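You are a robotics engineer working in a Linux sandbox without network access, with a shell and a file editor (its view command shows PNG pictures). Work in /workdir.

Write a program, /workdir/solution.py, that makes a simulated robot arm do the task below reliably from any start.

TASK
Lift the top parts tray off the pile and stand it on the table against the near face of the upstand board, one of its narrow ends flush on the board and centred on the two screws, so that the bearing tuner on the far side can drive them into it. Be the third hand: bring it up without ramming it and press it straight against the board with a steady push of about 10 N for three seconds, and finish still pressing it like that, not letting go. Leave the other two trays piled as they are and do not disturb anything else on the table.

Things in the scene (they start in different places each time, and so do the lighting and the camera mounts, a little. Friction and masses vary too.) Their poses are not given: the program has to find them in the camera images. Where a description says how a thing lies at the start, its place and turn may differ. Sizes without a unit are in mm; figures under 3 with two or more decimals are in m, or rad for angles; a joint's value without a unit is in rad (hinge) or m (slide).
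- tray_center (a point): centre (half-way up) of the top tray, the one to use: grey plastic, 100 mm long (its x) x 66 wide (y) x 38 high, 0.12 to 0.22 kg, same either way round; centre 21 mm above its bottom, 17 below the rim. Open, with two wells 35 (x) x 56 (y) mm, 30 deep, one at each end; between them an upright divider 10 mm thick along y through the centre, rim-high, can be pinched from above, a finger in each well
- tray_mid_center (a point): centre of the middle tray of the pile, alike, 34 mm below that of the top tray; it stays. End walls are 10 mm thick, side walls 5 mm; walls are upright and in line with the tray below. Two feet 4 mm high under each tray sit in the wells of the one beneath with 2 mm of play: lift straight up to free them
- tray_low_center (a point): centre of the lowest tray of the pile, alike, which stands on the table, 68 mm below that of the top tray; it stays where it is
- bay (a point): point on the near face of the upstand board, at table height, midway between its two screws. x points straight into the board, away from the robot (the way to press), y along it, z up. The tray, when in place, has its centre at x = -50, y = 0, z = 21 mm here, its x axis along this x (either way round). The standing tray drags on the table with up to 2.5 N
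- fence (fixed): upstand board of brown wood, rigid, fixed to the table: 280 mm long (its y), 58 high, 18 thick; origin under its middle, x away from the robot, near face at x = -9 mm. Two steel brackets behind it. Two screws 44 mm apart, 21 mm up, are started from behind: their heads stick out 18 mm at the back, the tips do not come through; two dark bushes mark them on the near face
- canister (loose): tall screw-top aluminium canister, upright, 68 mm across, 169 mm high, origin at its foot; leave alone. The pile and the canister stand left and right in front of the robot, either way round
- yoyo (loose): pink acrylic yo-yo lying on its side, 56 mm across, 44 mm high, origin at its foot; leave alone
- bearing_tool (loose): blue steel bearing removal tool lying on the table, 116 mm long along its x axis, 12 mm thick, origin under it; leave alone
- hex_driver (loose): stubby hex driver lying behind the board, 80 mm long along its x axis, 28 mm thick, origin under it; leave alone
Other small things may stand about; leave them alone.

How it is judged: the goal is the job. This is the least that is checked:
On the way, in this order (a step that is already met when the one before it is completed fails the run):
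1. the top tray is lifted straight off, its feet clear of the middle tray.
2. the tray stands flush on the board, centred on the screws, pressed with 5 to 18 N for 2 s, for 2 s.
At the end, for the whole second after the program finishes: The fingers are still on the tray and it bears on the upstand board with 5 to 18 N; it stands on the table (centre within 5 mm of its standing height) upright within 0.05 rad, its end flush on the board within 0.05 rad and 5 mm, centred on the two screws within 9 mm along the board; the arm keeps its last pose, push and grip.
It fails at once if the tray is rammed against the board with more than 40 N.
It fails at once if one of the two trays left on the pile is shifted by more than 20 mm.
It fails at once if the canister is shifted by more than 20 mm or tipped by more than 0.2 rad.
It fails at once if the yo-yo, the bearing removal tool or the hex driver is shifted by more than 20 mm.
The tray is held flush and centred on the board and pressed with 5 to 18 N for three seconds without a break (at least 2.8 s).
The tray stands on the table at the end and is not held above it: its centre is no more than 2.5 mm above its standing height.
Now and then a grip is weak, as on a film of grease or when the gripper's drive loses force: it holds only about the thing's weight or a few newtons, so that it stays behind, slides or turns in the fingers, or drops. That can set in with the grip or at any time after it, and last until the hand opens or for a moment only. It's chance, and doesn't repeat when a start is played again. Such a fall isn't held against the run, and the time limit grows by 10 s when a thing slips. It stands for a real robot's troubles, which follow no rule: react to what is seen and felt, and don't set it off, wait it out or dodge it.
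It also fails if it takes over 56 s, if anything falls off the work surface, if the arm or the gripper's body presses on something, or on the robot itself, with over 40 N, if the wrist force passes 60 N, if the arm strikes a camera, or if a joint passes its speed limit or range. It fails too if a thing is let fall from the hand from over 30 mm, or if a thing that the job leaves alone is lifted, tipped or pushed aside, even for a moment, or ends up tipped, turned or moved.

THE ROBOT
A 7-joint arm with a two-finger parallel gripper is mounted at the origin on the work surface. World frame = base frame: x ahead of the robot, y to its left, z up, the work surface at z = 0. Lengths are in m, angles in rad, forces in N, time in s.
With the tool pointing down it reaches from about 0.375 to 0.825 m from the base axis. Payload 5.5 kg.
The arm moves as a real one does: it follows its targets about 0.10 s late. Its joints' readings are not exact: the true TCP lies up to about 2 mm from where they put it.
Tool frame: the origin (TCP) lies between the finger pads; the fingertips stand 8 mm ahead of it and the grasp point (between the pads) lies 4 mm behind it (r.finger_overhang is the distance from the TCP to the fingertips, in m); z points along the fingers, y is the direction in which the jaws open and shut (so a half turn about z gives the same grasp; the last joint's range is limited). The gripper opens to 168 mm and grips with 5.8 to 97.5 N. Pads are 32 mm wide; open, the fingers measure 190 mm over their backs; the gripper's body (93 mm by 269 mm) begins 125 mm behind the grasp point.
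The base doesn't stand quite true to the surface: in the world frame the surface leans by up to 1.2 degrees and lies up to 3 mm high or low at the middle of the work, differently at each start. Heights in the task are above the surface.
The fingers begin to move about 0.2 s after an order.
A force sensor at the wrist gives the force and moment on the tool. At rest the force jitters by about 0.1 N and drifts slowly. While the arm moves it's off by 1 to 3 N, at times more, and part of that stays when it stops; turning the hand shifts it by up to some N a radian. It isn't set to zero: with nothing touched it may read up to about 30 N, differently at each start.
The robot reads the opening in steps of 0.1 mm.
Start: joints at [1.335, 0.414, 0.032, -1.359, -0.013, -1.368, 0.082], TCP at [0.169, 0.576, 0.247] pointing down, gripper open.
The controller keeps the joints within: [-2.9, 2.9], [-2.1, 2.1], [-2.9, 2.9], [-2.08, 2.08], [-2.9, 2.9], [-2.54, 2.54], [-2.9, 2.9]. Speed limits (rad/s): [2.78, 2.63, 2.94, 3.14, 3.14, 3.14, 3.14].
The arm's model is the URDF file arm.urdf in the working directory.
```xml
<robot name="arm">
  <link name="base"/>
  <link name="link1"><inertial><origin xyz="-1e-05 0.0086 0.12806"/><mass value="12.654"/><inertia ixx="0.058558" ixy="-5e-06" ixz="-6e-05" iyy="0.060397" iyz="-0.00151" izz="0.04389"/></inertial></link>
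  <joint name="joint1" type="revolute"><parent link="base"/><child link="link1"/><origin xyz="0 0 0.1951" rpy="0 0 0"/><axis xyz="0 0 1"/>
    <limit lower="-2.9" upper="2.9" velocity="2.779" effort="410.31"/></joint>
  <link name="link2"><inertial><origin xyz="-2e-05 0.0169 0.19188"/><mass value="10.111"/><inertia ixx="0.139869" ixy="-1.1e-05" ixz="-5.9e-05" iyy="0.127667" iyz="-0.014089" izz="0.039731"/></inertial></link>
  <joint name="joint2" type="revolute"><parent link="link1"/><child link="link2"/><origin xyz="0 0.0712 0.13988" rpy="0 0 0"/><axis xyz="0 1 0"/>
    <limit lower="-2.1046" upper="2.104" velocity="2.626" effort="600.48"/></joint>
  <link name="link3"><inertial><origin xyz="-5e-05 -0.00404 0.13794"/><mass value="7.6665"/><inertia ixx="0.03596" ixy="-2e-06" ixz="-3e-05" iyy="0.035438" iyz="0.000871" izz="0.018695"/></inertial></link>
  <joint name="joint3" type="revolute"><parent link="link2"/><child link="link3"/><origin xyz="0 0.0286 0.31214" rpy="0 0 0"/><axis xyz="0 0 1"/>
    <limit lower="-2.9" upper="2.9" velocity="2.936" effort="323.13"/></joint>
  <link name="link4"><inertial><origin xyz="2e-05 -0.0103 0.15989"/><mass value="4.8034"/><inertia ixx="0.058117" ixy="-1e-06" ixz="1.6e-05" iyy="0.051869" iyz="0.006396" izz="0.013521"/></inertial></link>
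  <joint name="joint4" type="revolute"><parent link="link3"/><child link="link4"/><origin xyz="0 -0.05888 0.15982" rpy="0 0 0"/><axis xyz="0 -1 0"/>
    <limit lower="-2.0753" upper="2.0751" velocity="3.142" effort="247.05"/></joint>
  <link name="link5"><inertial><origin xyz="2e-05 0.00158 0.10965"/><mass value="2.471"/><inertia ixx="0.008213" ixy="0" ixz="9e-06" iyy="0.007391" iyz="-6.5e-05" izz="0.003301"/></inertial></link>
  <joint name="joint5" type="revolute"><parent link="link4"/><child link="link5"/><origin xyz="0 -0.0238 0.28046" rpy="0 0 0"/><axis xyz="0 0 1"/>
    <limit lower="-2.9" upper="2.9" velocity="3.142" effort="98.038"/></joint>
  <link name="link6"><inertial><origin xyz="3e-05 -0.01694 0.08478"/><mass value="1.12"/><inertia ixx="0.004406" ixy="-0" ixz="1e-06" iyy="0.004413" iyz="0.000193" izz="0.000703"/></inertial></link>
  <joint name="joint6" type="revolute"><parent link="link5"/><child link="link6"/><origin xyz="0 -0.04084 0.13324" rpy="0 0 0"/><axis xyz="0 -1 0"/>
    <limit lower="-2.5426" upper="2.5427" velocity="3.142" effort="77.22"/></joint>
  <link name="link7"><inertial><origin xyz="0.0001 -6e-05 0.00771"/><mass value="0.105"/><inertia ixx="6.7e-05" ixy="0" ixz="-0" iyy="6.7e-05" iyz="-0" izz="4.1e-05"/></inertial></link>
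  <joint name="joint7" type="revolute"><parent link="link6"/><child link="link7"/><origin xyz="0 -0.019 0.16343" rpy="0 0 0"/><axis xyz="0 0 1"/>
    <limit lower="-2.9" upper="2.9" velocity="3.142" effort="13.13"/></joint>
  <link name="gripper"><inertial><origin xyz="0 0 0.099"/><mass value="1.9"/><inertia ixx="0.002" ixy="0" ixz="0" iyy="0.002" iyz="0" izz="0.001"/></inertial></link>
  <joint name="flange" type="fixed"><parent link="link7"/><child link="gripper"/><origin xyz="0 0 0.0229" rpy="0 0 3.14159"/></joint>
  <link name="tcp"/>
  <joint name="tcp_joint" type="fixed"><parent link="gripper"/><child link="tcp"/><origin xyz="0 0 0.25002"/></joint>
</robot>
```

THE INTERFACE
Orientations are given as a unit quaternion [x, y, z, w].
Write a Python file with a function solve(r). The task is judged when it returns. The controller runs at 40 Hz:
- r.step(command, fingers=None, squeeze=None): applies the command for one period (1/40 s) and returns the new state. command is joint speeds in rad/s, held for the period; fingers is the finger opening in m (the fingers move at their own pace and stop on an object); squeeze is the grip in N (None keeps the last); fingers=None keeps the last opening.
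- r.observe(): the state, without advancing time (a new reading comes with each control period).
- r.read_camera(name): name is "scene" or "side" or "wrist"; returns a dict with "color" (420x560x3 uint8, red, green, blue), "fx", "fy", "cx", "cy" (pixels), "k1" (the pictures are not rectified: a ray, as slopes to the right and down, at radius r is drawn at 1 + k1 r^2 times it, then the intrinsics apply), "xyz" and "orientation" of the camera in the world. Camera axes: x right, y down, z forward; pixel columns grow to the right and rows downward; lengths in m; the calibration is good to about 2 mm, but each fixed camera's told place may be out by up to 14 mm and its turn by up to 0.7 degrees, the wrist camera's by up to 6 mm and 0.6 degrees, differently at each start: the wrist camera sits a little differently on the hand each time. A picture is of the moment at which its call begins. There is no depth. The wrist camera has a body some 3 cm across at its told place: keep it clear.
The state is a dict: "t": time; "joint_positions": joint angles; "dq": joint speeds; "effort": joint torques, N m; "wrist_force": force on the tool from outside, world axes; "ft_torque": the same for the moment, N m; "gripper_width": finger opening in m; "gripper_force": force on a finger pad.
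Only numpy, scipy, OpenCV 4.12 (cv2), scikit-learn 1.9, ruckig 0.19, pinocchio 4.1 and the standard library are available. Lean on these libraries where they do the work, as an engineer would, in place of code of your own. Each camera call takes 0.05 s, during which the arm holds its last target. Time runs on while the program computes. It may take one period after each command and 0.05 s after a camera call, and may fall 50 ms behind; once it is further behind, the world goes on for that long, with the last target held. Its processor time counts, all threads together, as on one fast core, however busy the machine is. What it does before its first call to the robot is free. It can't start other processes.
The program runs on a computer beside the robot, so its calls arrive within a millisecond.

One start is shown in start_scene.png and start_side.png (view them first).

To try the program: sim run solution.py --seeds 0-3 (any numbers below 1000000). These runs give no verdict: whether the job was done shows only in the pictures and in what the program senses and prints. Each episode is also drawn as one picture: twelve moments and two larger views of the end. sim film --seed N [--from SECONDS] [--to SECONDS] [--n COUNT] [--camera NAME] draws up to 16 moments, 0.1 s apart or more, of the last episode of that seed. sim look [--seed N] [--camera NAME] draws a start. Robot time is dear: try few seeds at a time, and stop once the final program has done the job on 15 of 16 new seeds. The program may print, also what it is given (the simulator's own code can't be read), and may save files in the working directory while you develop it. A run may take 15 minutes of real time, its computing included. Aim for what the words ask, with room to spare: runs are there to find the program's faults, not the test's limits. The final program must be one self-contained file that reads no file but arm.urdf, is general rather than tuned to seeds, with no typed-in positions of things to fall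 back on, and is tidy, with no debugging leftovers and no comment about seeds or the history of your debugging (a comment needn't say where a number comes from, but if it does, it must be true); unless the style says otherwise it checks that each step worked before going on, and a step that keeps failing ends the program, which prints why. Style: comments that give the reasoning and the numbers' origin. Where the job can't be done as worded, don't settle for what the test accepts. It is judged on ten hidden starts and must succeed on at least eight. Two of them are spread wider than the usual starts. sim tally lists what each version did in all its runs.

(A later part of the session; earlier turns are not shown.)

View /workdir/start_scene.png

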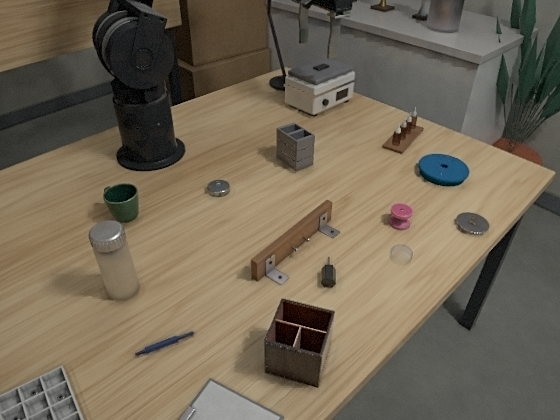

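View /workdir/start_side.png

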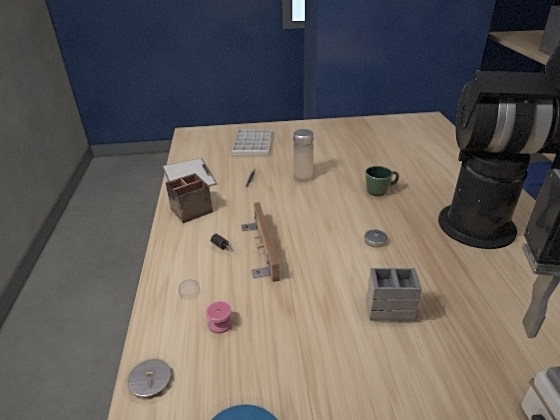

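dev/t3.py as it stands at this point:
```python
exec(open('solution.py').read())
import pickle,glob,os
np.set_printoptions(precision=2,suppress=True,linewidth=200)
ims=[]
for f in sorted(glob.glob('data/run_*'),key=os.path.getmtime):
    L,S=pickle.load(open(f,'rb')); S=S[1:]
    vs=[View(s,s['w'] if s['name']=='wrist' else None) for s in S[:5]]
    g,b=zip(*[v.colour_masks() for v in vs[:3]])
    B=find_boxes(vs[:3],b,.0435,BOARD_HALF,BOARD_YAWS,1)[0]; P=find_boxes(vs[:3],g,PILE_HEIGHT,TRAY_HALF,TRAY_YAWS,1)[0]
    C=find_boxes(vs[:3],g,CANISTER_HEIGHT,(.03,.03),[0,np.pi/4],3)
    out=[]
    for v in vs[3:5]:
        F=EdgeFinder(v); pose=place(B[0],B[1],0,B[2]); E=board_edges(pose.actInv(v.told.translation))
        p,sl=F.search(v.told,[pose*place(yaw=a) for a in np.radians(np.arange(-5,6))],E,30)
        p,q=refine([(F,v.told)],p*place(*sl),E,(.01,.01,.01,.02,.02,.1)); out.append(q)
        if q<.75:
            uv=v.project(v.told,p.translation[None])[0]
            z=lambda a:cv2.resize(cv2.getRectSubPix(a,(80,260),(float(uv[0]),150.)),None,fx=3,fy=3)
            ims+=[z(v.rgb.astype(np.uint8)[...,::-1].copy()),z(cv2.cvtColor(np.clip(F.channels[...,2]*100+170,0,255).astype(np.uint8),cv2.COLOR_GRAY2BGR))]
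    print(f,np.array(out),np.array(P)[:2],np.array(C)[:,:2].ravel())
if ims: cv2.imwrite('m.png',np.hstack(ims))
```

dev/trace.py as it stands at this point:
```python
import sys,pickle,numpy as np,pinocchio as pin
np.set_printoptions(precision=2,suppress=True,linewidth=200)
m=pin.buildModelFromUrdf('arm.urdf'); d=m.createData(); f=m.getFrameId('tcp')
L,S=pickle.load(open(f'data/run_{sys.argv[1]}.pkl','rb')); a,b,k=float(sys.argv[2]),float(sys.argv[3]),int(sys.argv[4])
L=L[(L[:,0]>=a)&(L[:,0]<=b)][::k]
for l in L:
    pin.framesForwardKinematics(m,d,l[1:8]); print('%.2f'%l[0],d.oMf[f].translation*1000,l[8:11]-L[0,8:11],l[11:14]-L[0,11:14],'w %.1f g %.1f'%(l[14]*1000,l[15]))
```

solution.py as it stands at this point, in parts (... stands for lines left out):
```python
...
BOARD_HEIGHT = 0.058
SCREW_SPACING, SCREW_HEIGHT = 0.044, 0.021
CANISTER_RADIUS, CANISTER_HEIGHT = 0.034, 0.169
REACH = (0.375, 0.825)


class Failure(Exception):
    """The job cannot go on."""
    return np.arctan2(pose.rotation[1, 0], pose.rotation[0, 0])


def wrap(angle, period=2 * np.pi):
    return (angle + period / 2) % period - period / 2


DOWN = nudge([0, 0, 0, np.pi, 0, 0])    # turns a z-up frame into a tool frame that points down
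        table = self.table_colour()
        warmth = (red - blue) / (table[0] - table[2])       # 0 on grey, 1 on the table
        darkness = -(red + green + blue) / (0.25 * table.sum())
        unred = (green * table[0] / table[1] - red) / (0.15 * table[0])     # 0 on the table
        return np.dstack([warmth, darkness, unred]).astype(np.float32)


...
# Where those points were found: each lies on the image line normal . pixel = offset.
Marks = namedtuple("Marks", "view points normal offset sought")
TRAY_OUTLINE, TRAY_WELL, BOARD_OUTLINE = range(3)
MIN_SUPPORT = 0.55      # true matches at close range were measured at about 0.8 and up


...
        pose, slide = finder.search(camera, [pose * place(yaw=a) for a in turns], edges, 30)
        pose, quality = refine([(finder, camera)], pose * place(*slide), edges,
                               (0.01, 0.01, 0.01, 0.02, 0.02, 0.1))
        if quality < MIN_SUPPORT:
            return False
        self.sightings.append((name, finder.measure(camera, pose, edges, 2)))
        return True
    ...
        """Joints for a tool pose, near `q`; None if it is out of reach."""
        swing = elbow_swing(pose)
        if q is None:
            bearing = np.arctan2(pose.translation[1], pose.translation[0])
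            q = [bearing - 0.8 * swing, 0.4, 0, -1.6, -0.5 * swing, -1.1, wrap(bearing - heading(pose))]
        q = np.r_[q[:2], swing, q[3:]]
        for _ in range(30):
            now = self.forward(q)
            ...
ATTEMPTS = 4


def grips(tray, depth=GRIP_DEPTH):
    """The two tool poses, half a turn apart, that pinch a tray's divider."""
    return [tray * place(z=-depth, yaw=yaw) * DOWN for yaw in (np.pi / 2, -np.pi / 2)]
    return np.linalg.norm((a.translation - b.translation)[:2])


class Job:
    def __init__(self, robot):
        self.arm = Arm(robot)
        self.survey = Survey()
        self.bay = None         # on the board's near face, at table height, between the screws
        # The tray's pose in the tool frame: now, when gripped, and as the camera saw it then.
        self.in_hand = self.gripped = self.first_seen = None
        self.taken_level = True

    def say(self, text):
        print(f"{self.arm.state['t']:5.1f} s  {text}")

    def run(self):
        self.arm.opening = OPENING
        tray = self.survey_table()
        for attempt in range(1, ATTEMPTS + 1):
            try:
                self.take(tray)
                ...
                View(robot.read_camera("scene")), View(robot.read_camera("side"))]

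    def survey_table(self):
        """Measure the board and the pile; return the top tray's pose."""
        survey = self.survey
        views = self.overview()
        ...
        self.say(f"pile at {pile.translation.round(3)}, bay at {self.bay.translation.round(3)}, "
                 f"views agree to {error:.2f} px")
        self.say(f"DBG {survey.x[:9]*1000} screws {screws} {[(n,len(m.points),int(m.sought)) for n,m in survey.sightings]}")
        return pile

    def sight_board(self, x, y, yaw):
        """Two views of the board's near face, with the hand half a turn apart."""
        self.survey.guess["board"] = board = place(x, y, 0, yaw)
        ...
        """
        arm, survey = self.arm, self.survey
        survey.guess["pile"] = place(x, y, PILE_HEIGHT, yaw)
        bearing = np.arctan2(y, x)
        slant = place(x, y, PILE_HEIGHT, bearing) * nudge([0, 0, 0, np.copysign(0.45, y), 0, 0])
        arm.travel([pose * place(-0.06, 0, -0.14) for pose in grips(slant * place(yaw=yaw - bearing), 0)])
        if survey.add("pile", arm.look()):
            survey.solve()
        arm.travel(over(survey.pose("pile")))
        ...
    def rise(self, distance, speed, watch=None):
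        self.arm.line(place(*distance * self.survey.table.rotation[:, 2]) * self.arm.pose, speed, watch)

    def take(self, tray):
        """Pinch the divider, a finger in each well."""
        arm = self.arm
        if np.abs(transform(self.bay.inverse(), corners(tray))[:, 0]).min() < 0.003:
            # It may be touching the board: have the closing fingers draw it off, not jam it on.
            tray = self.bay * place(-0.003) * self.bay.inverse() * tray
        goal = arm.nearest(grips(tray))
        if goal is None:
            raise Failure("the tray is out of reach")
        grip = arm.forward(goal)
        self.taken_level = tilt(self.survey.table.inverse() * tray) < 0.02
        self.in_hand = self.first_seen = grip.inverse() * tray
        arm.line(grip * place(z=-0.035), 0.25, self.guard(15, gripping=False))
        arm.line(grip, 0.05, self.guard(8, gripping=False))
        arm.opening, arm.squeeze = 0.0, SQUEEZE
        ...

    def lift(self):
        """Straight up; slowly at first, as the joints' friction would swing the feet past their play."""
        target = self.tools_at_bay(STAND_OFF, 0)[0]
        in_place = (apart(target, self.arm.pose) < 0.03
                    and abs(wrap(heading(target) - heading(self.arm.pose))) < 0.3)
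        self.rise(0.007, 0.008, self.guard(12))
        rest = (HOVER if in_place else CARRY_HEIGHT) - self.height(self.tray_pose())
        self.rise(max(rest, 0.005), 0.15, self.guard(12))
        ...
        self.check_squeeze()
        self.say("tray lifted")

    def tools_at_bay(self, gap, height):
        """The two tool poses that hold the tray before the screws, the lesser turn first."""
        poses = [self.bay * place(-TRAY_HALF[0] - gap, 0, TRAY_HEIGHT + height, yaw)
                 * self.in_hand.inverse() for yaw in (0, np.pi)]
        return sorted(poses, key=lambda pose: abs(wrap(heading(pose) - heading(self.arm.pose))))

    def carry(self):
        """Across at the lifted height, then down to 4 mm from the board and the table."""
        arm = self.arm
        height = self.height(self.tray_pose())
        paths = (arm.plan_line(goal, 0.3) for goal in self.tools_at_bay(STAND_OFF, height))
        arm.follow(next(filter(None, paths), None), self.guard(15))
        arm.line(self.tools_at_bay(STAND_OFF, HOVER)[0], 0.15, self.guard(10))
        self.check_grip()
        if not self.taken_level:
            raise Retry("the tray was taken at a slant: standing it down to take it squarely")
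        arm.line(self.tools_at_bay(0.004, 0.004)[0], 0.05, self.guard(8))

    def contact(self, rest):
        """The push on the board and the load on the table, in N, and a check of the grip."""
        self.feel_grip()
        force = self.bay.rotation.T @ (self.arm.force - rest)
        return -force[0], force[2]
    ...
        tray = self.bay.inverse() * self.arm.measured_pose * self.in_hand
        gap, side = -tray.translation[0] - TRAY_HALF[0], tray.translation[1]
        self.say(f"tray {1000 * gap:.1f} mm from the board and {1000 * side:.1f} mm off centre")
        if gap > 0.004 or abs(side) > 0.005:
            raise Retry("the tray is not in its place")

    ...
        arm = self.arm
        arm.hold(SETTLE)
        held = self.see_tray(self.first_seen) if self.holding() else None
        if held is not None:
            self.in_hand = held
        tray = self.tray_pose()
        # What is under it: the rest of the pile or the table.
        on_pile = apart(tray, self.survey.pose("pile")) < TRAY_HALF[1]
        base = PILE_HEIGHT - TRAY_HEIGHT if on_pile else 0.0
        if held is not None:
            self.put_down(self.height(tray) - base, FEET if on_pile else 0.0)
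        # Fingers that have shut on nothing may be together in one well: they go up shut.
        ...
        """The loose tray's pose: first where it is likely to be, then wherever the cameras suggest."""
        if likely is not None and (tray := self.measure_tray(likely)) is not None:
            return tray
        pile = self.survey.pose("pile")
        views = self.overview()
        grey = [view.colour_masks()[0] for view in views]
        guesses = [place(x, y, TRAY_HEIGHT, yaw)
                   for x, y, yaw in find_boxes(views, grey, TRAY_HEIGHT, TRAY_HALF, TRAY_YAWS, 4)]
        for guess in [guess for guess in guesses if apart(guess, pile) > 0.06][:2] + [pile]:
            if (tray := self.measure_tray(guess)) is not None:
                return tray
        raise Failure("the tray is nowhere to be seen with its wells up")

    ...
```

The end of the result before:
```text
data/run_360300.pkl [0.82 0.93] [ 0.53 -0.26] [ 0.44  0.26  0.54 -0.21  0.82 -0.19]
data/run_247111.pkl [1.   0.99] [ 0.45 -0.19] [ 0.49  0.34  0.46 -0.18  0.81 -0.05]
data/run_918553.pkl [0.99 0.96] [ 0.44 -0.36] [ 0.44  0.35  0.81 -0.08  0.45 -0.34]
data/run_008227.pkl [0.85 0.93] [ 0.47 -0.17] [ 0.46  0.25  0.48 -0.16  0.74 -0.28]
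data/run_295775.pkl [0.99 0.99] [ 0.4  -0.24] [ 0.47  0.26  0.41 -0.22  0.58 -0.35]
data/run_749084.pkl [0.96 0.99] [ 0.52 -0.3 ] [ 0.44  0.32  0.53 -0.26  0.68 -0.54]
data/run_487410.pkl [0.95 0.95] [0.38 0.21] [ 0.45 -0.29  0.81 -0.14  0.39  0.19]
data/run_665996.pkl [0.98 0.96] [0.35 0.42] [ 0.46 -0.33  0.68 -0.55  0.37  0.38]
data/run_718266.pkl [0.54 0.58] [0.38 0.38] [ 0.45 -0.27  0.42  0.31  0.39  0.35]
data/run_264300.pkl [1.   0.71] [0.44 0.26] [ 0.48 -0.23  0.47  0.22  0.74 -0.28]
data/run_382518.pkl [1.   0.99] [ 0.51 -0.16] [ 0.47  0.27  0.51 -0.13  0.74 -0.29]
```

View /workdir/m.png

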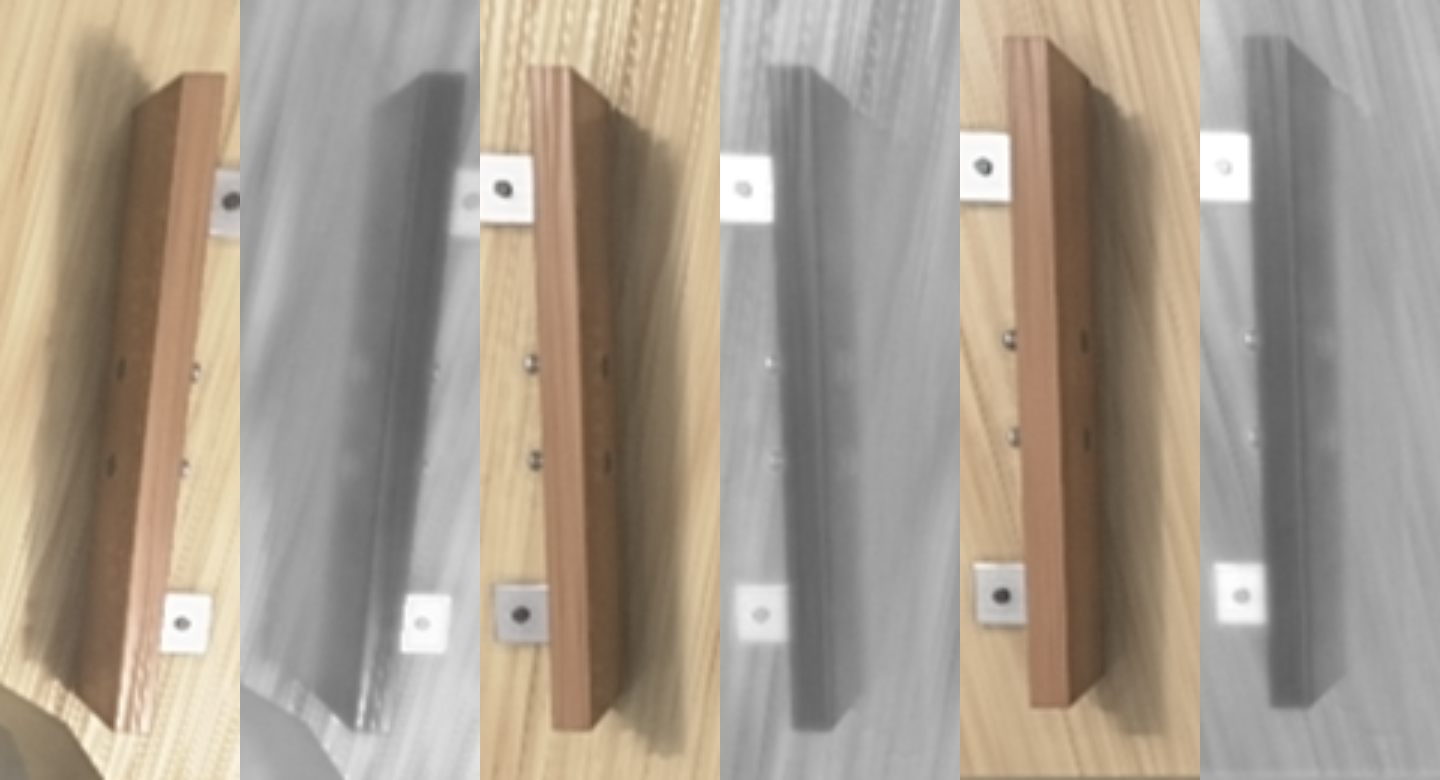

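```bash
cd /workdir; python3 - <<'E'
s=open('solution.py').read()
def rep(a,b):
    global s
    assert s.count(a)==1,(s.count(a),a); s=s.replace(a,b)
def between(a,b,new):
    global s
    i=s.index(a); j=s.index(b,i); s=s[:i]+new+s[j:]
rep("        unred = (green * table[0] / table[1] - red) / (0.15 * table[0])     # 0 on the table\n",
"        # 0 on the table. Against the light round about, as the board's foot often lies in deep shadow.\n        unred = (green * table[0] / table[1] - red) / (0.12 * cv2.blur(red, (11, 11)) + 1)\n")
rep("MIN_SUPPORT = 0.55      # true matches at close range were measured at about 0.8 and up","MIN_SUPPORT = 0.55      # true matches were measured at 0.6 to 1, false ones mostly under 0.3")
rep("        if quality < MIN_SUPPORT:\n            return False","        # In shadow one of the board's two long edges may not show at all.\n        if quality < (MIN_SUPPORT if name == \"pile\" else 0.4):\n            return False")
rep("REACH = (0.375, 0.825)\n","REACH = (0.375, 0.825)\nBODY_HALF, BODY_BACK = (0.0465, 0.1345), 0.129      # the gripper's body, and how far behind the TCP\n")
between("def grips(","def over(",'''def grips(tray, depth=GRIP_DEPTH, lean=0.0):
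    """The two tool poses, half a turn apart, that pinch a tray's divider.

    `lean` turns the hand about the jaws' axis; the grip is then shallower, as the
    fingertips' corners reach deeper.
    """
    pinch = tray * nudge([0, 0, 0.01 * abs(lean) - depth, lean, 0, 0])
    return [pinch * place(yaw=yaw) * DOWN for yaw in (np.pi / 2, -np.pi / 2)]


''')
rep('''class Job:
''','''def bearing(pose):
    return np.arctan2(pose.translation[1], pose.translation[0])


def tray_clearance(a, b):
    """The widest gap, along any of their sides, between two trays' outlines; negative if they overlap."""
    gaps = []
    for one, other in ((a, b), (b, a)):
        points = transform(one.inverse(), corners(other))[:, :2]
        gaps += [*(points.min(axis=0) - TRAY_HALF), *(-points.max(axis=0) - TRAY_HALF)]
    return max(gaps)


def body_clearance(tool, canister):
    """Distance from the lowest 60 mm of the gripper's body to the canister."""
    box = np.meshgrid(*[np.linspace(-half, half, 28) for half in BODY_HALF],
                      -BODY_BACK - np.linspace(0, 0.06, 7))
    x, y, z = transform(canister.inverse() * tool, np.stack(box, -1).reshape(-1, 3)).T
    return np.hypot(np.maximum(np.hypot(x, y) - CANISTER_RADIUS, 0),
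                    np.maximum(z - CANISTER_HEIGHT, 0)).min()


class Job:
''')
rep("        self.taken_level = True\n",'''        self.taken_level = True
        # From plan_approach: the tray's (gap, side) to the bay as it comes down and just
        # before it touches, and the hand's lean.
        self.way_down = self.way_in = None
        self.lean = 0.0
''')
rep("        tray = self.survey_table()\n","        tray, canister = self.survey_table()\n        self.plan_approach(tray, canister)\n")
rep('''"""Measure the board and the pile; return the top tray's pose."""''','''"""Measure the board and the pile; return the poses of the top tray and of the canister."""''')
rep('''        return pile

''','''        # The canister's cap is the grey patch at its height that is not the pile. It is looked
        # for last, when the wrist camera's mount is known.
        views[0].told = survey.camera(views[0])
        caps = find_boxes(views, grey, CANISTER_HEIGHT, (0.03, 0.03), (0, np.pi / 4), 4)
        spots = (survey.table * place(x, y) for x, y, _ in caps)
        return pile, next(spot for spot in spots if apart(spot, pile) > 0.08)

    def tray_at_bay(self, gap, side, height=0.0):
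        return self.bay * place(-TRAY_HALF[0] - gap, side, TRAY_HEIGHT + height)

    def plan_approach(self, pile, canister):
        """Choose a way in that clears the pile and the canister, before anything is touched."""
        def room(spot):
            return tray_clearance(self.tray_at_bay(*spot), pile)

        # 3 mm covers the lower trays' play. Up to 4 mm off centre, both screws still
        # meet the tray's end 7 mm or more from its edge.
        away = -np.sign(self.bay.actInv(pile.translation)[1])
        ways_in = [(gap, away * side) for side in (0, 0.002, 0.004) for gap in (0.004, 0.002)]
        self.way_in = next((spot for spot in ways_in if room(spot) >= 0.003), None)
        if self.way_in is None:
            raise Failure(f"the pile leaves {1000 * room((0, 0)):.0f} mm of room for the tray at the "
                          "screws: the job cannot be done without moving the other two trays")
        # The quick way down needs more room, which there is further along the board.
        ways_down = [(gap, self.way_in[1] + away * side)
                     for gap in (STAND_OFF, 0.008, 0.004) for side in np.arange(0, 0.1, 0.01)]
        self.way_down = next(
            (spot for spot in ways_down if room(spot) >= 0.012
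             and min(map(room, np.linspace(spot, self.way_in, 20))) >= 0.003), self.way_in)

        # With the tray on the table the gripper's body is 16 mm lower than the canister's top.
        # Leaning by 0.35 rad, the most that the wells allow with ease, moves it 45 mm aside.
        def headroom(lean):
            return min(body_clearance(grips(self.tray_at_bay(*spot), lean=lean)[0], canister)
                       for spot in (self.way_down, self.way_in))

        leans = (0.0, 0.2, -0.2, 0.35, -0.35)
        self.lean = next((lean for lean in leans if headroom(lean) >= 0.015), max(leans, key=headroom))
        if headroom(self.lean) < 0.004:
            raise Failure("the canister stands where the gripper's body would have to be")
        self.say(f"DBG plan {self.way_in} {self.way_down} lean {self.lean} room {room((0,0)):.3f} head {headroom(0):.3f} {headroom(self.lean):.3f} can {self.bay.actInv(canister.translation)}")

''')
between("        goal = arm.nearest(grips(tray))\n","        self.taken_level = tilt",'''        grip, tray = self.choose_grip(tray)
''')
rep('''    def take(self, tray):''','''    def choose_grip(self, tray):
        """The tool pose for the grip, and the tray's frame with x towards the end that will be pressed."""
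        arm = self.arm
        options = []
        for frame in (tray, tray * place(yaw=np.pi)):
            turn = wrap(heading(self.bay) - heading(frame))
            for grip in grips(frame, lean=self.lean):
                q = arm.inverse(grip)
                # The last joint must have the range to turn the tray to the board.
                if q is not None and abs(q[6] + bearing(self.bay) - bearing(tray) - turn) < 2.6:
                    options.append((2 * abs(q[6] - arm.q[6]) + abs(turn), grip, frame))
        if not options:
            raise Failure("the tray is out of reach")
        return min(options, key=lambda option: option[0])[1:]

    def take(self, tray):''')
rep('''        arm.line(grip * place(z=-0.035), 0.25''','''        if abs(wrap(heading(grip) - heading(arm.pose))) > 1:
            arm.travel([place(z=arm.pose.translation[2] - grip.translation[2]) * grip])
        arm.line(grip * place(z=-0.035), 0.25''')
between("        target = self.tools_at_bay(STAND_OFF, 0)[0]","        self.rise(0.007",'''        # A tray that is taken anew before the board need not go over the pile's height.
        offset = self.tray_at_bay(*self.way_down).inverse() * self.tray_pose()
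        in_place = np.linalg.norm(offset.translation) < 0.02 and abs(heading(offset)) < 0.1
''')
between("    def tools_at_bay(","    def contact(",'''    def carry(self):
        """Across at the lifted height, then down to a few mm from the board and the table."""
        def bring(spot, height, speed, force_limit):
            goal = self.tray_at_bay(*spot, height) * self.in_hand.inverse()
            self.arm.line(goal, speed, self.guard(force_limit))

        # The force limits lie above the 4 N or so by which the sensor is off in such moves.
        bring(self.way_down, self.height(self.tray_pose()), 0.3, 15)
        bring(self.way_down, HOVER, 0.15, 10)
        self.check_grip()
        if not self.taken_level:
            raise Retry("the tray was taken at a slant: standing it down to take it squarely")
        bring(self.way_in, 0.004, 0.05, 8)

''')
rep("if gap > 0.004 or abs(side) > 0.005:","if gap > 0.004 or abs(side - self.way_in[1]) > 0.004:")
rep('''        bearing = np.arctan2(y, x)
        slant = place(x, y, PILE_HEIGHT, bearing) * nudge([0, 0, 0, np.copysign(0.45, y), 0, 0])
        arm.travel([pose * place(-0.06, 0, -0.14) for pose in grips(slant * place(yaw=yaw - bearing), 0)])
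''','''        radial = np.arctan2(y, x)
        slant = place(x, y, PILE_HEIGHT, radial) * nudge([0, 0, 0, np.copysign(0.45, y), 0, 0])
        arm.travel([pose * place(-0.06, 0, -0.14) for pose in grips(slant * place(yaw=yaw - radial), 0)])
''')
rep('''def bearing(pose):
    return np.arctan2(pose.translation[1], pose.translation[0])


''','')
rep("def wrap(angle, period=2 * np.pi):\n    return (angle + period / 2) % period - period / 2\n",'''def bearing(pose):
    return np.arctan2(pose.translation[1], pose.translation[0])


def wrap(angle):
    return (angle + np.pi) % (2 * np.pi) - np.pi
''')
rep('''            bearing = np.arctan2(pose.translation[1], pose.translation[0])
            q = [bearing - 0.8 * swing, 0.4, 0, -1.6, -0.5 * swing, -1.1, wrap(bearing - heading(pose))]
''','''            q = [bearing(pose) - 0.8 * swing, 0.4, 0, -1.6, -0.5 * swing, -1.1,
                 wrap(bearing(pose) - heading(pose))]
''')
# recovery: look over the pile first when lost near it
between("        # What is under it:","        if held is not None:\n            self.put_down",'''        # What is under it: the rest of the pile or the table.
        on_pile = tray_clearance(tray, self.survey.pose("pile")) < -0.005
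        base = PILE_HEIGHT - TRAY_HEIGHT if on_pile else 0.0
''')
between("        pile = self.survey.pose(\"pile\")\n        views","            if (tray := self.measure_tray(guess))",'''        pile = self.survey.pose("pile")
        views = self.overview()
        grey = [view.colour_masks()[0] for view in views]
        spots = [self.survey.table * place(x, y, TRAY_HEIGHT, yaw)
                 for x, y, yaw in find_boxes(views, grey, TRAY_HEIGHT, TRAY_HALF, TRAY_YAWS, 4)]
        spots = [spot for spot in spots if apart(spot, pile) > 0.06]
        for guess in spots[:1] + [pile] + spots[1:2]:
''')
open('solution.py','w').write(s)
E
python3 dev/t3.py | cut -c1-50; cat solution.py dev/rec.py > dev/run.py; sim run dev/run.py --seeds 196 | grep -v "DBG match";  for s in 150 14 142; do sim run dev/run.py --seeds $s | grep -v "DBG match"; done
```

```text
data/run_360300.pkl [0.94 0.98] [ 0.53 -0.26] [ 0.
data/run_247111.pkl [0.99 0.99] [ 0.45 -0.19] [ 0.
data/run_918553.pkl [0.99 0.99] [ 0.44 -0.36] [ 0.
data/run_008227.pkl [0.85 0.96] [ 0.47 -0.17] [ 0.
data/run_295775.pkl [1.   0.99] [ 0.4  -0.24] [ 0.
data/run_749084.pkl [0.99 0.99] [ 0.52 -0.3 ] [ 0.
data/run_487410.pkl [0.95 0.96] [0.38 0.21] [ 0.45
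data/run_665996.pkl [0.97 0.97] [0.35 0.42] [ 0.46
data/run_718266.pkl [0.94 0.98] [0.38 0.38] [ 0.45
data/run_264300.pkl [1.   0.96] [0.44 0.26] [ 0.48
data/run_382518.pkl [1.   0.99] [ 0.51 -0.16] [ 0.
seed 196: ran (27.25 s, 0.25 s of it while the program computed)
  peaks (forces smoothed over 0.04 s; joint_speed as a share of its limit): {'wrist_N': 10.53, 'joint_speed': 0.73}
  printed:
      9.0 s  pile at [0.473 0.243 0.111], bay at [ 0.562 -0.121 -0.002], views agree to 0.21 px
      9.0 s  DBG [-4.003 -0.776 -4.218  0.686 -7.028 -1.665  0.289 19.962 -4.874] screws 0.0 [('board', 140, 140), ('board', 139, 140), ('pile', 138, 138), ('pile', 137, 138)]
      9.0 s  DBG plan (0.004, np.float64(-0.0)) (0.015, np.float64(-0.0)) lean -0.2 room 0.290 head 0.003 0.029 can [-0.204 -0.083  0.   ]
     12.1 s  DBG gripped [-0.04  -0.344 -1.505]
     12.1 s  tray gripped
     14.6 s  DBG inhand [ 0.    -0.124 -0.14 ] [-2.083  0.113  1.204]
     14.6 s  tray lifted
     17.9 s  DBG inhand [-0.001  0.452  1.25 ] [-21.383   0.065   1.253]
     21.1 s  DBG seated 1.2
     22.7 s  DBG inhand [-0.005  0.501  0.677] [2.895 0.184 0.214]
     22.7 s  tray 1.1 mm from the board and -0.3 mm off centre
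     25.8 s  done: pressed for 3.5 s and still pressing, with 9.8 N DBG load 2.2
    tag 191333
seed 196 drawn, picture: /workdir/pics/film_35_196.png
1 run
seed 150: ran (30.47 s, 0.24 s of it while the program computed)
  peaks (forces smoothed over 0.04 s; joint_speed as a share of its limit): {'wrist_N': 11.32, 'joint_speed': 0.73}
  printed:
      8.9 s  pile at [0.499 0.254 0.102], bay at [ 0.584  0.077 -0.002], views agree to 0.24 px
      8.9 s  DBG [ -1.317   0.659  -4.548  -5.839   0.079   0.689  -0.598 -13.71    0.71 ] screws 0.0005000000000000004 [('board', 131, 131), ('board', 140, 140), ('pile', 137, 138), ('pile', 136, 138)]
      8.9 s  DBG plan (0.004, np.float64(-0.0)) (0.015, np.float64(-0.0)) lean 0.0 room 0.083 head 0.295 0.295 can [-0.143 -0.375  0.   ]
     12.0 s  DBG gripped [-0.302  0.509 -1.32 ]
     12.0 s  tray gripped
     14.5 s  DBG inhand [ 0.007 -0.135 -2.999] [-7.39   0.134  1.209]
     14.5 s  tray lifted
     17.6 s  DBG inhand [ 0.028 -0.348 -2.581] [-14.807  -0.431   1.167]
     21.2 s  DBG seated 0.9
     25.9 s  DBG inhand [ 0.019 -0.279 -2.231] [ 4.415 -0.317 -0.761]
     25.9 s  tray 0.6 mm from the board and 0.5 mm off centre
     29.0 s  done: pressed for 3.5 s and still pressing, with 10.2 N DBG load 3.3
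    tag 310684
seed 150 drawn, picture: /workdir/pics/film_36_150.png
1 run
seed 14: ran (29.67 s, 0.24 s of it while the program computed)
  peaks (forces smoothed over 0.04 s; joint_speed as a share of its limit): {'wrist_N': 12.07, 'joint_speed': 0.73}
  printed:
      9.0 s  pile at [0.38  0.382 0.102], bay at [ 0.601 -0.097 -0.001], views agree to 0.21 px
      9.0 s  DBG [ -3.514  -2.872  -1.585  -2.927   4.242   0.903  -0.818  -2.585 -11.774] screws 0.0 [('board', 135, 140), ('board', 138, 140), ('pile', 137, 138), ('pile', 138, 138)]
      9.0 s  DBG plan (0.004, np.float64(-0.0)) (0.015, np.float64(-0.0)) lean 0.0 room 0.426 head 0.069 0.069 can [-0.175 -0.149 -0.   ]
     12.1 s  DBG gripped [-0.463 -0.253 -1.532]
     12.1 s  tray gripped
     14.6 s  DBG inhand [ 0.264 -0.036  0.058] [-10.52    0.786   0.875]
     14.6 s  tray lifted
     18.3 s  DBG inhand [ 0.004  0.021 -0.242] [18.973 -0.122  0.001]
     21.3 s  DBG seated 1.4
     25.1 s  DBG inhand [0.306 0.574 3.52 ] [-6.309 -0.223  0.259]
     25.1 s  tray 1.2 mm from the board and -0.4 mm off centre
     28.2 s  done: pressed for 3.5 s and still pressing, with 10.8 N DBG load 3.7
    tag 718266
seed 14 drawn, picture: /workdir/pics/film_37_14.png
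1 run
seed 142: ran (31.42 s, 0.24 s of it while the program computed)
  peaks (forces smoothed over 0.04 s; joint_speed as a share of its limit): {'wrist_N': 11.34, 'joint_speed': 0.73}
  printed:
      9.1 s  pile at [0.389 0.434 0.113], bay at [ 0.553 -0.164 -0.004], views agree to 0.22 px
      9.1 s  DBG [-2.457 -2.712 -2.14   3.105  2.05   2.788 -1.358 18.107  2.719] screws 0.0 [('board', 140, 140), ('board', 140, 140), ('pile', 122, 138), ('pile', 138, 138)]
      9.1 s  DBG plan (0.004, np.float64(-0.0)) (0.015, np.float64(-0.0)) lean 0.0 room 0.534 head 0.041 0.041 can [-0.169 -0.121  0.   ]
     12.2 s  DBG gripped [-0.428 -1.731 -1.114]
     12.2 s  tray gripped
     14.7 s  DBG inhand [-0.278 -0.01  -0.316] [-1.008 -0.625  0.889]
     14.7 s  tray lifted
     18.8 s  DBG inhand [ 0.013 -0.063  0.498] [-1.217 -0.225 -0.764]
     22.2 s  DBG seated 0.9
     26.9 s  DBG inhand [-0.294  0.109 -0.279] [ 3.277 -0.109 -2.378]
     26.9 s  tray 1.3 mm from the board and -0.3 mm off centre
     30.0 s  done: pressed for 3.5 s and still pressing, with 10.6 N DBG load 3.7
    tag 871363
seed 142 drawn, picture: /workdir/pics/film_38_142.png
1 run
```

View /workdir/pics/film_35_196.png

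```bash
cd /workdir; python3 dev/trace.py 310684 11.9 14.6 3;  python3 dev/trace.py 310684 21 27 6; python3 dev/trace.py 871363 22 28 6
```

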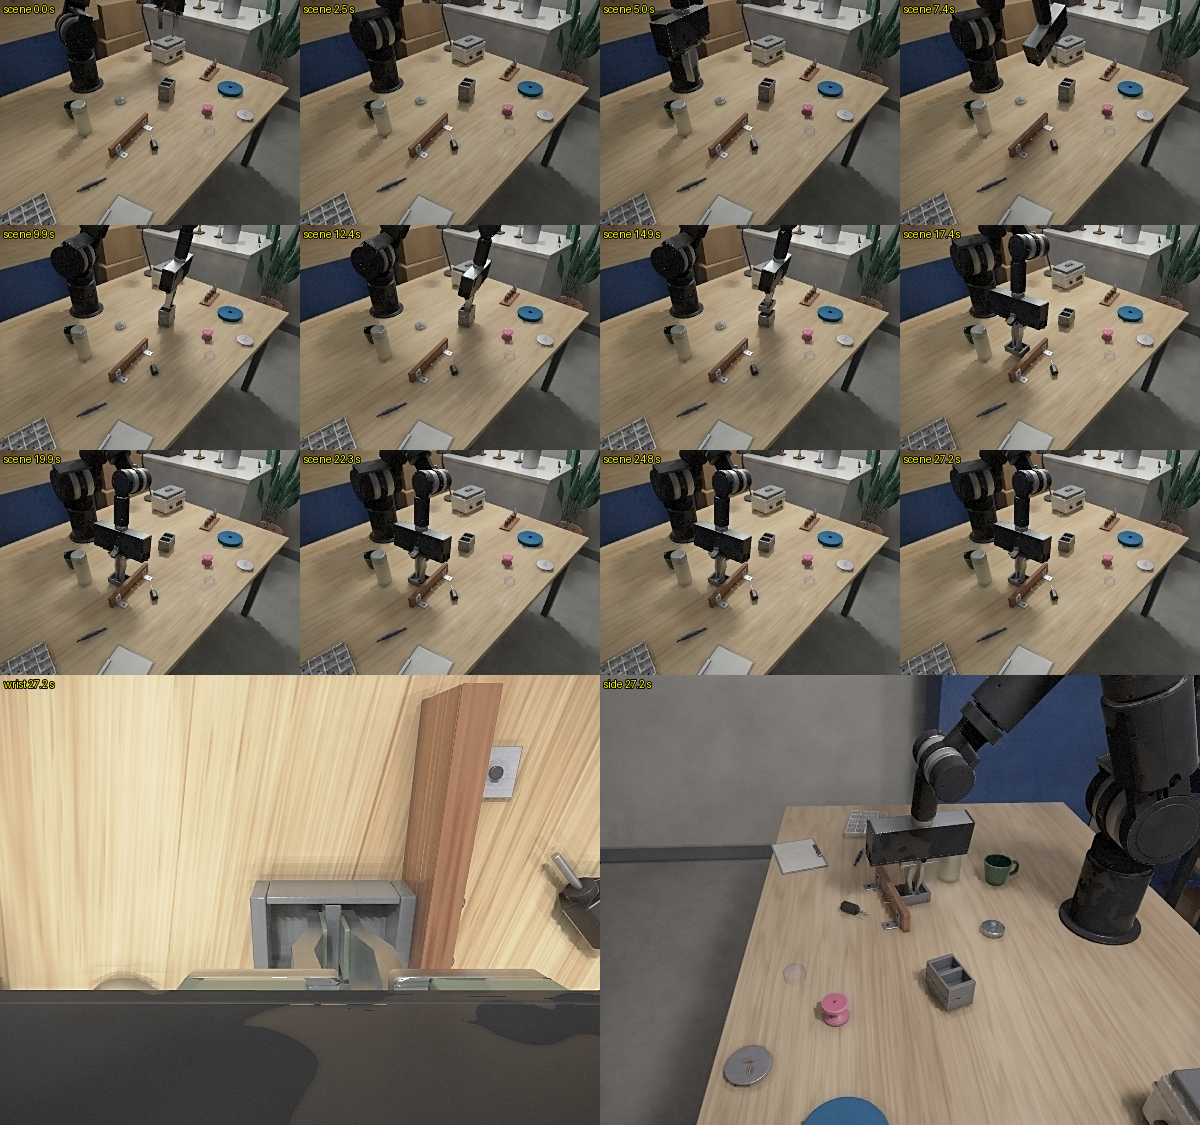

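```text
11.92 [499.78 253.65  88.46] [0. 0. 0.] [0. 0. 0.] w 9.9 g 40.0
11.99 [499.78 253.63  88.46] [-0.18  0.13 -0.22] [ 0.02 -0.01 -0.  ] w 9.9 g 40.0
12.12 [499.78 253.66  88.47] [-0.36 -0.04 -0.29] [ 0.02 -0.    0.  ] w 9.9 g 40.0
12.19 [499.76 253.67  88.47] [-0.16 -0.19 -0.19] [ 0.02 -0.    0.01] w 9.9 g 40.0
12.27 [499.78 253.67  88.46] [ 0.02  0.09 -0.19] [ 0.01 -0.02  0.02] w 9.9 g 40.0
12.34 [499.76 253.65  88.46] [-0.09  0.14  0.06] [ 0.01 -0.03  0.02] w 9.9 g 40.0
12.42 [499.79 253.66  88.49] [-0.01  0.08 -0.32] [ 0.02 -0.03  0.02] w 9.9 g 40.0
12.49 [499.79 253.66  88.48] [-0.19 -0.01 -0.75] [ 0.07 -0.09 -0.  ] w 9.9 g 18.9
12.57 [499.74 253.68  88.45] [ 0.07  0.35 -1.1 ] [ 0.11 -0.09 -0.  ] w 9.9 g 14.9
12.64 [499.75 253.64  88.48] [ 0.8   0.84 -1.42] [ 0.24 -0.29  0.01] w 9.9 g 14.8
12.72 [498.99 253.18  88.68] [ 0.78  0.01 -4.52] [ 0.23 -0.19  0.03] w 9.9 g 14.8
12.79 [498.32 252.73  89.35] [ 0.38 -0.21 -4.34] [ 0.24 -0.19  0.03] w 9.9 g 14.8
12.87 [498.26 252.69  90.41] [ 0.58 -0.57 -4.29] [ 0.12 -0.12  0.02] w 9.9 g 14.8
12.94 [498.77 253.    91.75] [ 0.21 -0.61 -4.67] [ 0.21 -0.14  0.02] w 9.8 g 40.0
13.02 [499.27 253.3   92.91] [ 0.31 -0.49 -5.19] [ 0.23 -0.16  0.02] w 9.8 g 40.0
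13.09 [499.51 253.46  93.79] [ 0.81 -0.25 -5.22] [ 0.23 -0.17  0.02] w 9.8 g 40.0
13.17 [499.62 253.52  94.43] [ 0.66  0.12 -5.28] [ 0.24 -0.17  0.02] w 9.8 g 40.0
13.24 [499.67 253.55  94.92] [ 0.68 -0.24 -5.4 ] [ 0.24 -0.17  0.02] w 9.8 g 40.0
13.32 [499.7  253.58  95.22] [ 0.48  0.08 -5.5 ] [ 0.25 -0.17  0.02] w 9.8 g 40.0
13.39 [499.74 253.57  95.39] [ 0.66  0.41 -5.27] [ 0.26 -0.16  0.02] w 9.8 g 40.0
13.47 [499.73 253.58  95.42] [ 0.45  0.34 -5.49] [ 0.26 -0.17  0.02] w 9.8 g 40.0
13.54 [499.74 253.56  95.44] [ 0.61  0.43 -5.15] [ 0.26 -0.17  0.02] w 9.8 g 40.0
13.62 [499.73 253.59  95.45] [ 0.5   0.47 -5.19] [ 0.26 -0.17  0.02] w 9.8 g 40.0
13.69 [499.76 253.59  95.47] [ 0.81  0.09 -5.21] [ 0.26 -0.18  0.02] w 9.8 g 40.0
13.77 [499.72 253.59  95.48] [ 0.62  0.15 -5.46] [ 0.26 -0.17  0.02] w 9.8 g 40.0
13.84 [499.55 253.43  95.83] [ 0.5   0.3  -5.18] [ 0.24 -0.16  0.02] w 9.8 g 40.0
13.92 [499.2  253.23  97.65] [ 0.77 -0.62 -5.16] [ 0.22 -0.16  0.03] w 9.8 g 40.0
13.99 [499.17 253.15 101.77] [ 0.08  0.49 -6.22] [ 0.24 -0.14  0.02] w 9.8 g 40.0
14.07 [499.7  253.46 107.73] [ 0.86 -0.08 -6.39] [ 0.21 -0.16  0.03] w 9.8 g 40.0
14.14 [500.45 253.88 113.82] [ 0.07 -0.8  -3.31] [ 0.22 -0.14  0.01] w 9.8 g 40.0
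14.22 [501.02 254.2  118.16] [ 0.33  0.08 -3.98] [ 0.25 -0.17  0.02] w 9.8 g 40.0
14.29 [501.   254.17 119.75] [ 0.14 -0.14 -3.86] [ 0.24 -0.15  0.01] w 9.8 g 40.0
14.37 [500.64 253.95 119.75] [ 0.36 -0.18 -4.91] [ 0.22 -0.13  0.01] w 9.8 g 40.0
14.44 [500.58 253.92 119.75] [ 0.14 -0.02 -4.68] [ 0.22 -0.14  0.01] w 9.8 g 40.0
14.52 [500.56 253.91 119.74] [ 0.39  0.07 -4.62] [ 0.23 -0.13  0.02] w 9.8 g 40.0
21.02 [533.6   82.28  26.95] [0. 0. 0.] [0. 0. 0.] w 9.8 g 40.0
21.17 [533.47  82.25  26.55] [ 1.32  0.12 -0.74] [-0.   -0.33  0.04] w 9.8 g 40.0
21.32 [533.51  82.27  26.45] [ 1.71 -0.03  2.73] [-0.02 -0.28  0.04] w 9.8 g 40.0
21.47 [533.48  82.21  26.4 ] [1.09 1.12 3.85] [ 0.24  0.   -0.  ] w 9.8 g 40.0
21.62 [533.53  82.25  26.4 ] [-0.13  0.36  4.05] [ 0.05  0.29 -0.01] w 9.8 g 40.0
21.77 [533.59  82.17  26.38] [-0.48  0.99  4.09] [ 0.26  0.5  -0.04] w 9.8 g 40.0
21.92 [533.64  82.18  26.4 ] [-2.26  1.09  4.48] [ 0.17  0.93 -0.05] w 9.8 g 40.0
22.07 [533.66  82.18  26.39] [-4.2   2.12  5.05] [ 0.46  1.49 -0.1 ] w 9.8 g 40.0
22.22 [533.66  82.19  26.39] [-4.23  1.85  4.84] [ 0.46  1.49 -0.1 ] w 9.8 g 40.0
22.37 [533.66  82.17  26.4 ] [-4.45  2.08  4.96] [ 0.46  1.49 -0.09] w 9.8 g 40.0
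22.52 [533.64  82.17  26.39] [-4.26  2.27  4.93] [ 0.46  1.49 -0.1 ] w 9.8 g 40.0
22.67 [533.66  82.16  26.39] [-4.88  3.2   4.72] [ 0.83  1.61 -0.11] w 9.8 g 40.0
22.82 [533.67  82.16  26.4 ] [-4.63  3.12  4.9 ] [ 0.81  1.61 -0.11] w 9.8 g 40.0
22.97 [533.64  82.14  26.38] [-4.68  3.13  5.05] [ 0.82  1.62 -0.11] w 9.8 g 40.0
23.12 [533.66  82.15  26.39] [-4.83  3.13  4.69] [ 0.81  1.61 -0.11] w 9.8 g 40.0
23.27 [533.68  82.17  26.4 ] [-4.75  2.9   5.11] [ 0.81  1.61 -0.12] w 9.8 g 40.0
23.42 [533.67  82.16  26.41] [-4.58  3.33  4.91] [ 0.81  1.61 -0.11] w 9.8 g 40.0
23.57 [533.66  82.13  26.4 ] [-5.07  4.25  4.86] [ 1.13  1.76 -0.12] w 9.9 g 40.0
23.72 [533.7   82.15  26.42] [-5.28  4.09  4.88] [ 1.13  1.75 -0.13] w 9.9 g 40.0
23.87 [533.67  82.15  26.39] [-5.23  4.13  4.6 ] [ 1.12  1.75 -0.13] w 9.9 g 40.0
24.02 [533.66  82.15  26.39] [-5.32  3.96  4.82] [ 1.12  1.75 -0.12] w 9.9 g 40.0
24.17 [533.66  82.11  26.4 ] [-5.35  4.2   4.88] [ 1.13  1.75 -0.13] w 9.9 g 40.0
24.32 [533.68  82.15  26.4 ] [-5.27  4.34  4.95] [ 1.13  1.75 -0.13] w 9.9 g 40.0
24.47 [533.66  82.15  26.39] [-5.41  4.48  4.78] [ 1.25  1.8  -0.13] w 9.9 g 40.0
24.62 [533.67  82.08  26.39] [-6.26  4.63  4.37] [ 1.29  2.   -0.13] w 9.9 g 40.0
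24.77 [533.66  82.08  26.39] [-6.12  4.7   4.68] [ 1.29  1.99 -0.14] w 9.9 g 40.0
24.92 [533.66  82.1   26.39] [-5.97  4.51  4.42] [ 1.3   1.99 -0.14] w 9.9 g 40.0
25.07 [533.67  82.1   26.4 ] [-6.04  4.8   4.46] [ 1.29  1.99 -0.13] w 9.9 g 40.0
25.22 [533.68  82.1   26.41] [-6.05  4.57  4.46] [ 1.29  1.99 -0.13] w 9.9 g 40.0
25.37 [533.65  82.08  26.39] [-6.24  4.84  4.37] [ 1.29  1.99 -0.13] w 9.9 g 40.0
25.52 [533.68  82.1   26.41] [-7.8  4.   2.8] [ 1.17  2.41 -0.14] w 9.9 g 40.0
25.67 [533.67  82.1   26.4 ] [-7.53  4.05  2.92] [ 1.17  2.42 -0.14] w 9.9 g 40.0
25.82 [533.68  82.11  26.41] [-7.72  4.22  2.67] [ 1.16  2.41 -0.15] w 9.9 g 40.0
26.02 [533.67  82.09  26.4 ] [-7.91  4.21  2.76] [ 1.17  2.41 -0.14] w 9.9 g 40.0
26.17 [533.67  82.09  26.41] [-7.63  4.22  2.82] [ 1.16  2.41 -0.14] w 9.9 g 40.0
26.32 [533.69  82.09  26.41] [-7.56  4.18  2.93] [ 1.17  2.41 -0.14] w 9.9 g 40.0
26.47 [533.67  82.07  26.42] [-7.81  4.18  2.82] [ 1.17  2.41 -0.15] w 9.9 g 40.0
26.62 [533.69  82.09  26.41] [-7.73  3.96  3.  ] [ 1.17  2.41 -0.14] w 9.9 g 40.0
26.77 [533.67  82.1   26.41] [-7.73  4.4   2.86] [ 1.17  2.41 -0.14] w 9.9 g 40.0
26.92 [533.68  82.1   26.4 ] [-7.69  3.95  2.66] [ 1.16  2.41 -0.14] w 9.9 g 40.0
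22.02 [ 503.05 -174.55   21.66] [0. 0. 0.] [0. 0. 0.] w 9.9 g 40.0
22.17 [ 503.04 -174.51   21.41] [1.13 0.61 0.74] [ 0.09 -0.32 -0.01] w 9.9 g 40.0
22.32 [ 503.02 -174.52   21.35] [1.42 1.43 3.25] [ 0.26 -0.28 -0.02] w 9.9 g 39.9
22.47 [ 503.05 -174.52   21.36] [0.66 1.45 3.2 ] [ 0.29 -0.05 -0.01] w 9.9 g 39.9
22.62 [ 503.07 -174.54   21.34] [0.09 1.43 4.56] [ 0.29  0.14 -0.02] w 9.9 g 39.9
22.77 [ 503.1  -174.5    21.33] [-1.7  -0.36  4.91] [-0.18  0.65 -0.02] w 9.9 g 40.0
22.92 [ 503.1  -174.48   21.31] [-3.31 -2.18  4.03] [-0.7   1.02 -0.01] w 9.9 g 40.0
23.07 [ 503.07 -174.49   21.29] [-3.24 -2.01  4.04] [-0.7   1.02 -0.01] w 9.9 g 40.0
23.22 [ 503.09 -174.48   21.31] [-3.15 -2.28  4.04] [-0.7   1.02 -0.01] w 9.9 g 40.0
23.37 [ 503.08 -174.5    21.31] [-3.19 -2.    4.06] [-0.7   1.02 -0.01] w 9.9 g 40.0
23.52 [ 503.11 -174.49   21.32] [-2.99 -2.3   3.72] [-0.7   1.02 -0.01] w 9.9 g 40.0
23.67 [ 503.12 -174.5    21.31] [-3.17 -2.21  3.99] [-0.7   1.02 -0.01] w 9.9 g 40.0
23.82 [ 503.09 -174.48   21.3 ] [-3.07 -2.15  4.11] [-0.7   1.02 -0.01] w 9.9 g 40.0
23.97 [ 503.1  -174.48   21.31] [-3.31 -1.82  4.23] [-0.7   1.02 -0.01] w 9.9 g 40.0
24.12 [ 503.09 -174.5    21.31] [-3.02 -2.04  3.98] [-0.7   1.02 -0.01] w 9.9 g 40.0
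24.27 [ 503.11 -174.49   21.31] [-3.23 -2.09  4.35] [-0.71  1.02 -0.01] w 9.9 g 40.0
24.42 [ 503.08 -174.51   21.3 ] [-3.05 -1.82  3.89] [-0.7   1.02 -0.01] w 9.9 g 40.0
24.57 [ 503.1  -174.46   21.3 ] [-3.04 -2.04  3.97] [-0.7   1.02 -0.01] w 9.9 g 40.0
24.72 [ 503.08 -174.48   21.3 ] [-3.16 -2.22  4.07] [-0.7   1.02 -0.01] w 9.9 g 40.0
24.87 [ 503.08 -174.49   21.3 ] [-3.03 -2.07  3.85] [-0.7   1.02 -0.01] w 9.9 g 40.0
25.02 [ 503.11 -174.48   21.31] [-3.07 -2.12  3.97] [-0.7   1.02 -0.01] w 9.9 g 40.0
25.17 [ 503.11 -174.48   21.31] [-2.9  -1.79  3.84] [-0.7   1.02 -0.01] w 9.9 g 40.0
25.32 [ 503.1  -174.5    21.31] [-3.29 -2.22  3.96] [-0.7   1.02 -0.  ] w 9.9 g 40.0
25.47 [ 503.09 -174.5    21.31] [-2.73 -2.02  4.11] [-0.7   1.02 -0.01] w 9.9 g 40.0
25.62 [ 503.08 -174.51   21.32] [-4.65 -2.09  2.22] [-0.63  1.45 -0.  ] w 9.9 g 40.0
25.77 [ 503.14 -174.49   21.33] [-4.78 -1.74  2.19] [-0.63  1.47  0.  ] w 9.9 g 40.0
25.92 [ 503.1  -174.49   21.31] [-4.72 -1.97  1.8 ] [-0.63  1.46  0.  ] w 9.9 g 40.0
26.07 [ 503.14 -174.47   21.33] [-5.62 -1.73  0.95] [-0.59  1.71  0.  ] w 9.9 g 40.0
26.22 [ 503.12 -174.5    21.32] [-6.31 -1.48  0.07] [-0.56  1.89  0.01] w 9.9 g 40.0
26.37 [ 503.12 -174.48   21.32] [-6.13 -1.61  0.27] [-0.56  1.89  0.01] w 9.9 g 40.0
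26.52 [ 503.13 -174.5    21.32] [-6.44 -1.26  0.61] [-0.53  2.03  0.02] w 9.9 g 40.0
26.67 [ 503.13 -174.48   21.32] [-7.67 -1.22  1.42] [-0.44  2.31  0.03] w 9.9 g 40.0
26.82 [ 503.14 -174.5    21.34] [-7.59 -1.21  1.42] [-0.44  2.31  0.03] w 9.9 g 40.0
27.02 [ 503.13 -174.51   21.33] [-7.7  -1.04  1.36] [-0.44  2.3   0.02] w 9.9 g 40.0
27.17 [ 503.12 -174.52   21.33] [-7.85 -1.13  1.44] [-0.44  2.3   0.02] w 9.9 g 40.0
27.32 [ 503.12 -174.49   21.32] [-7.59 -1.06  1.35] [-0.44  2.3   0.03] w 9.9 g 40.0
27.47 [ 503.12 -174.51   21.31] [-7.63 -1.11  1.2 ] [-0.44  2.3   0.02] w 9.9 g 40.0
27.62 [ 503.12 -174.49   21.31] [-9.17 -0.87  2.45] [-0.35  2.7   0.04] w 9.9 g 40.0
27.77 [ 503.12 -174.51   21.31] [-9.27 -0.82  2.4 ] [-0.34  2.7   0.04] w 9.9 g 40.0
27.92 [ 503.1  -174.51   21.31] [-9.2  -0.73  2.45] [-0.34  2.7   0.04] w 9.9 g 40.0
```

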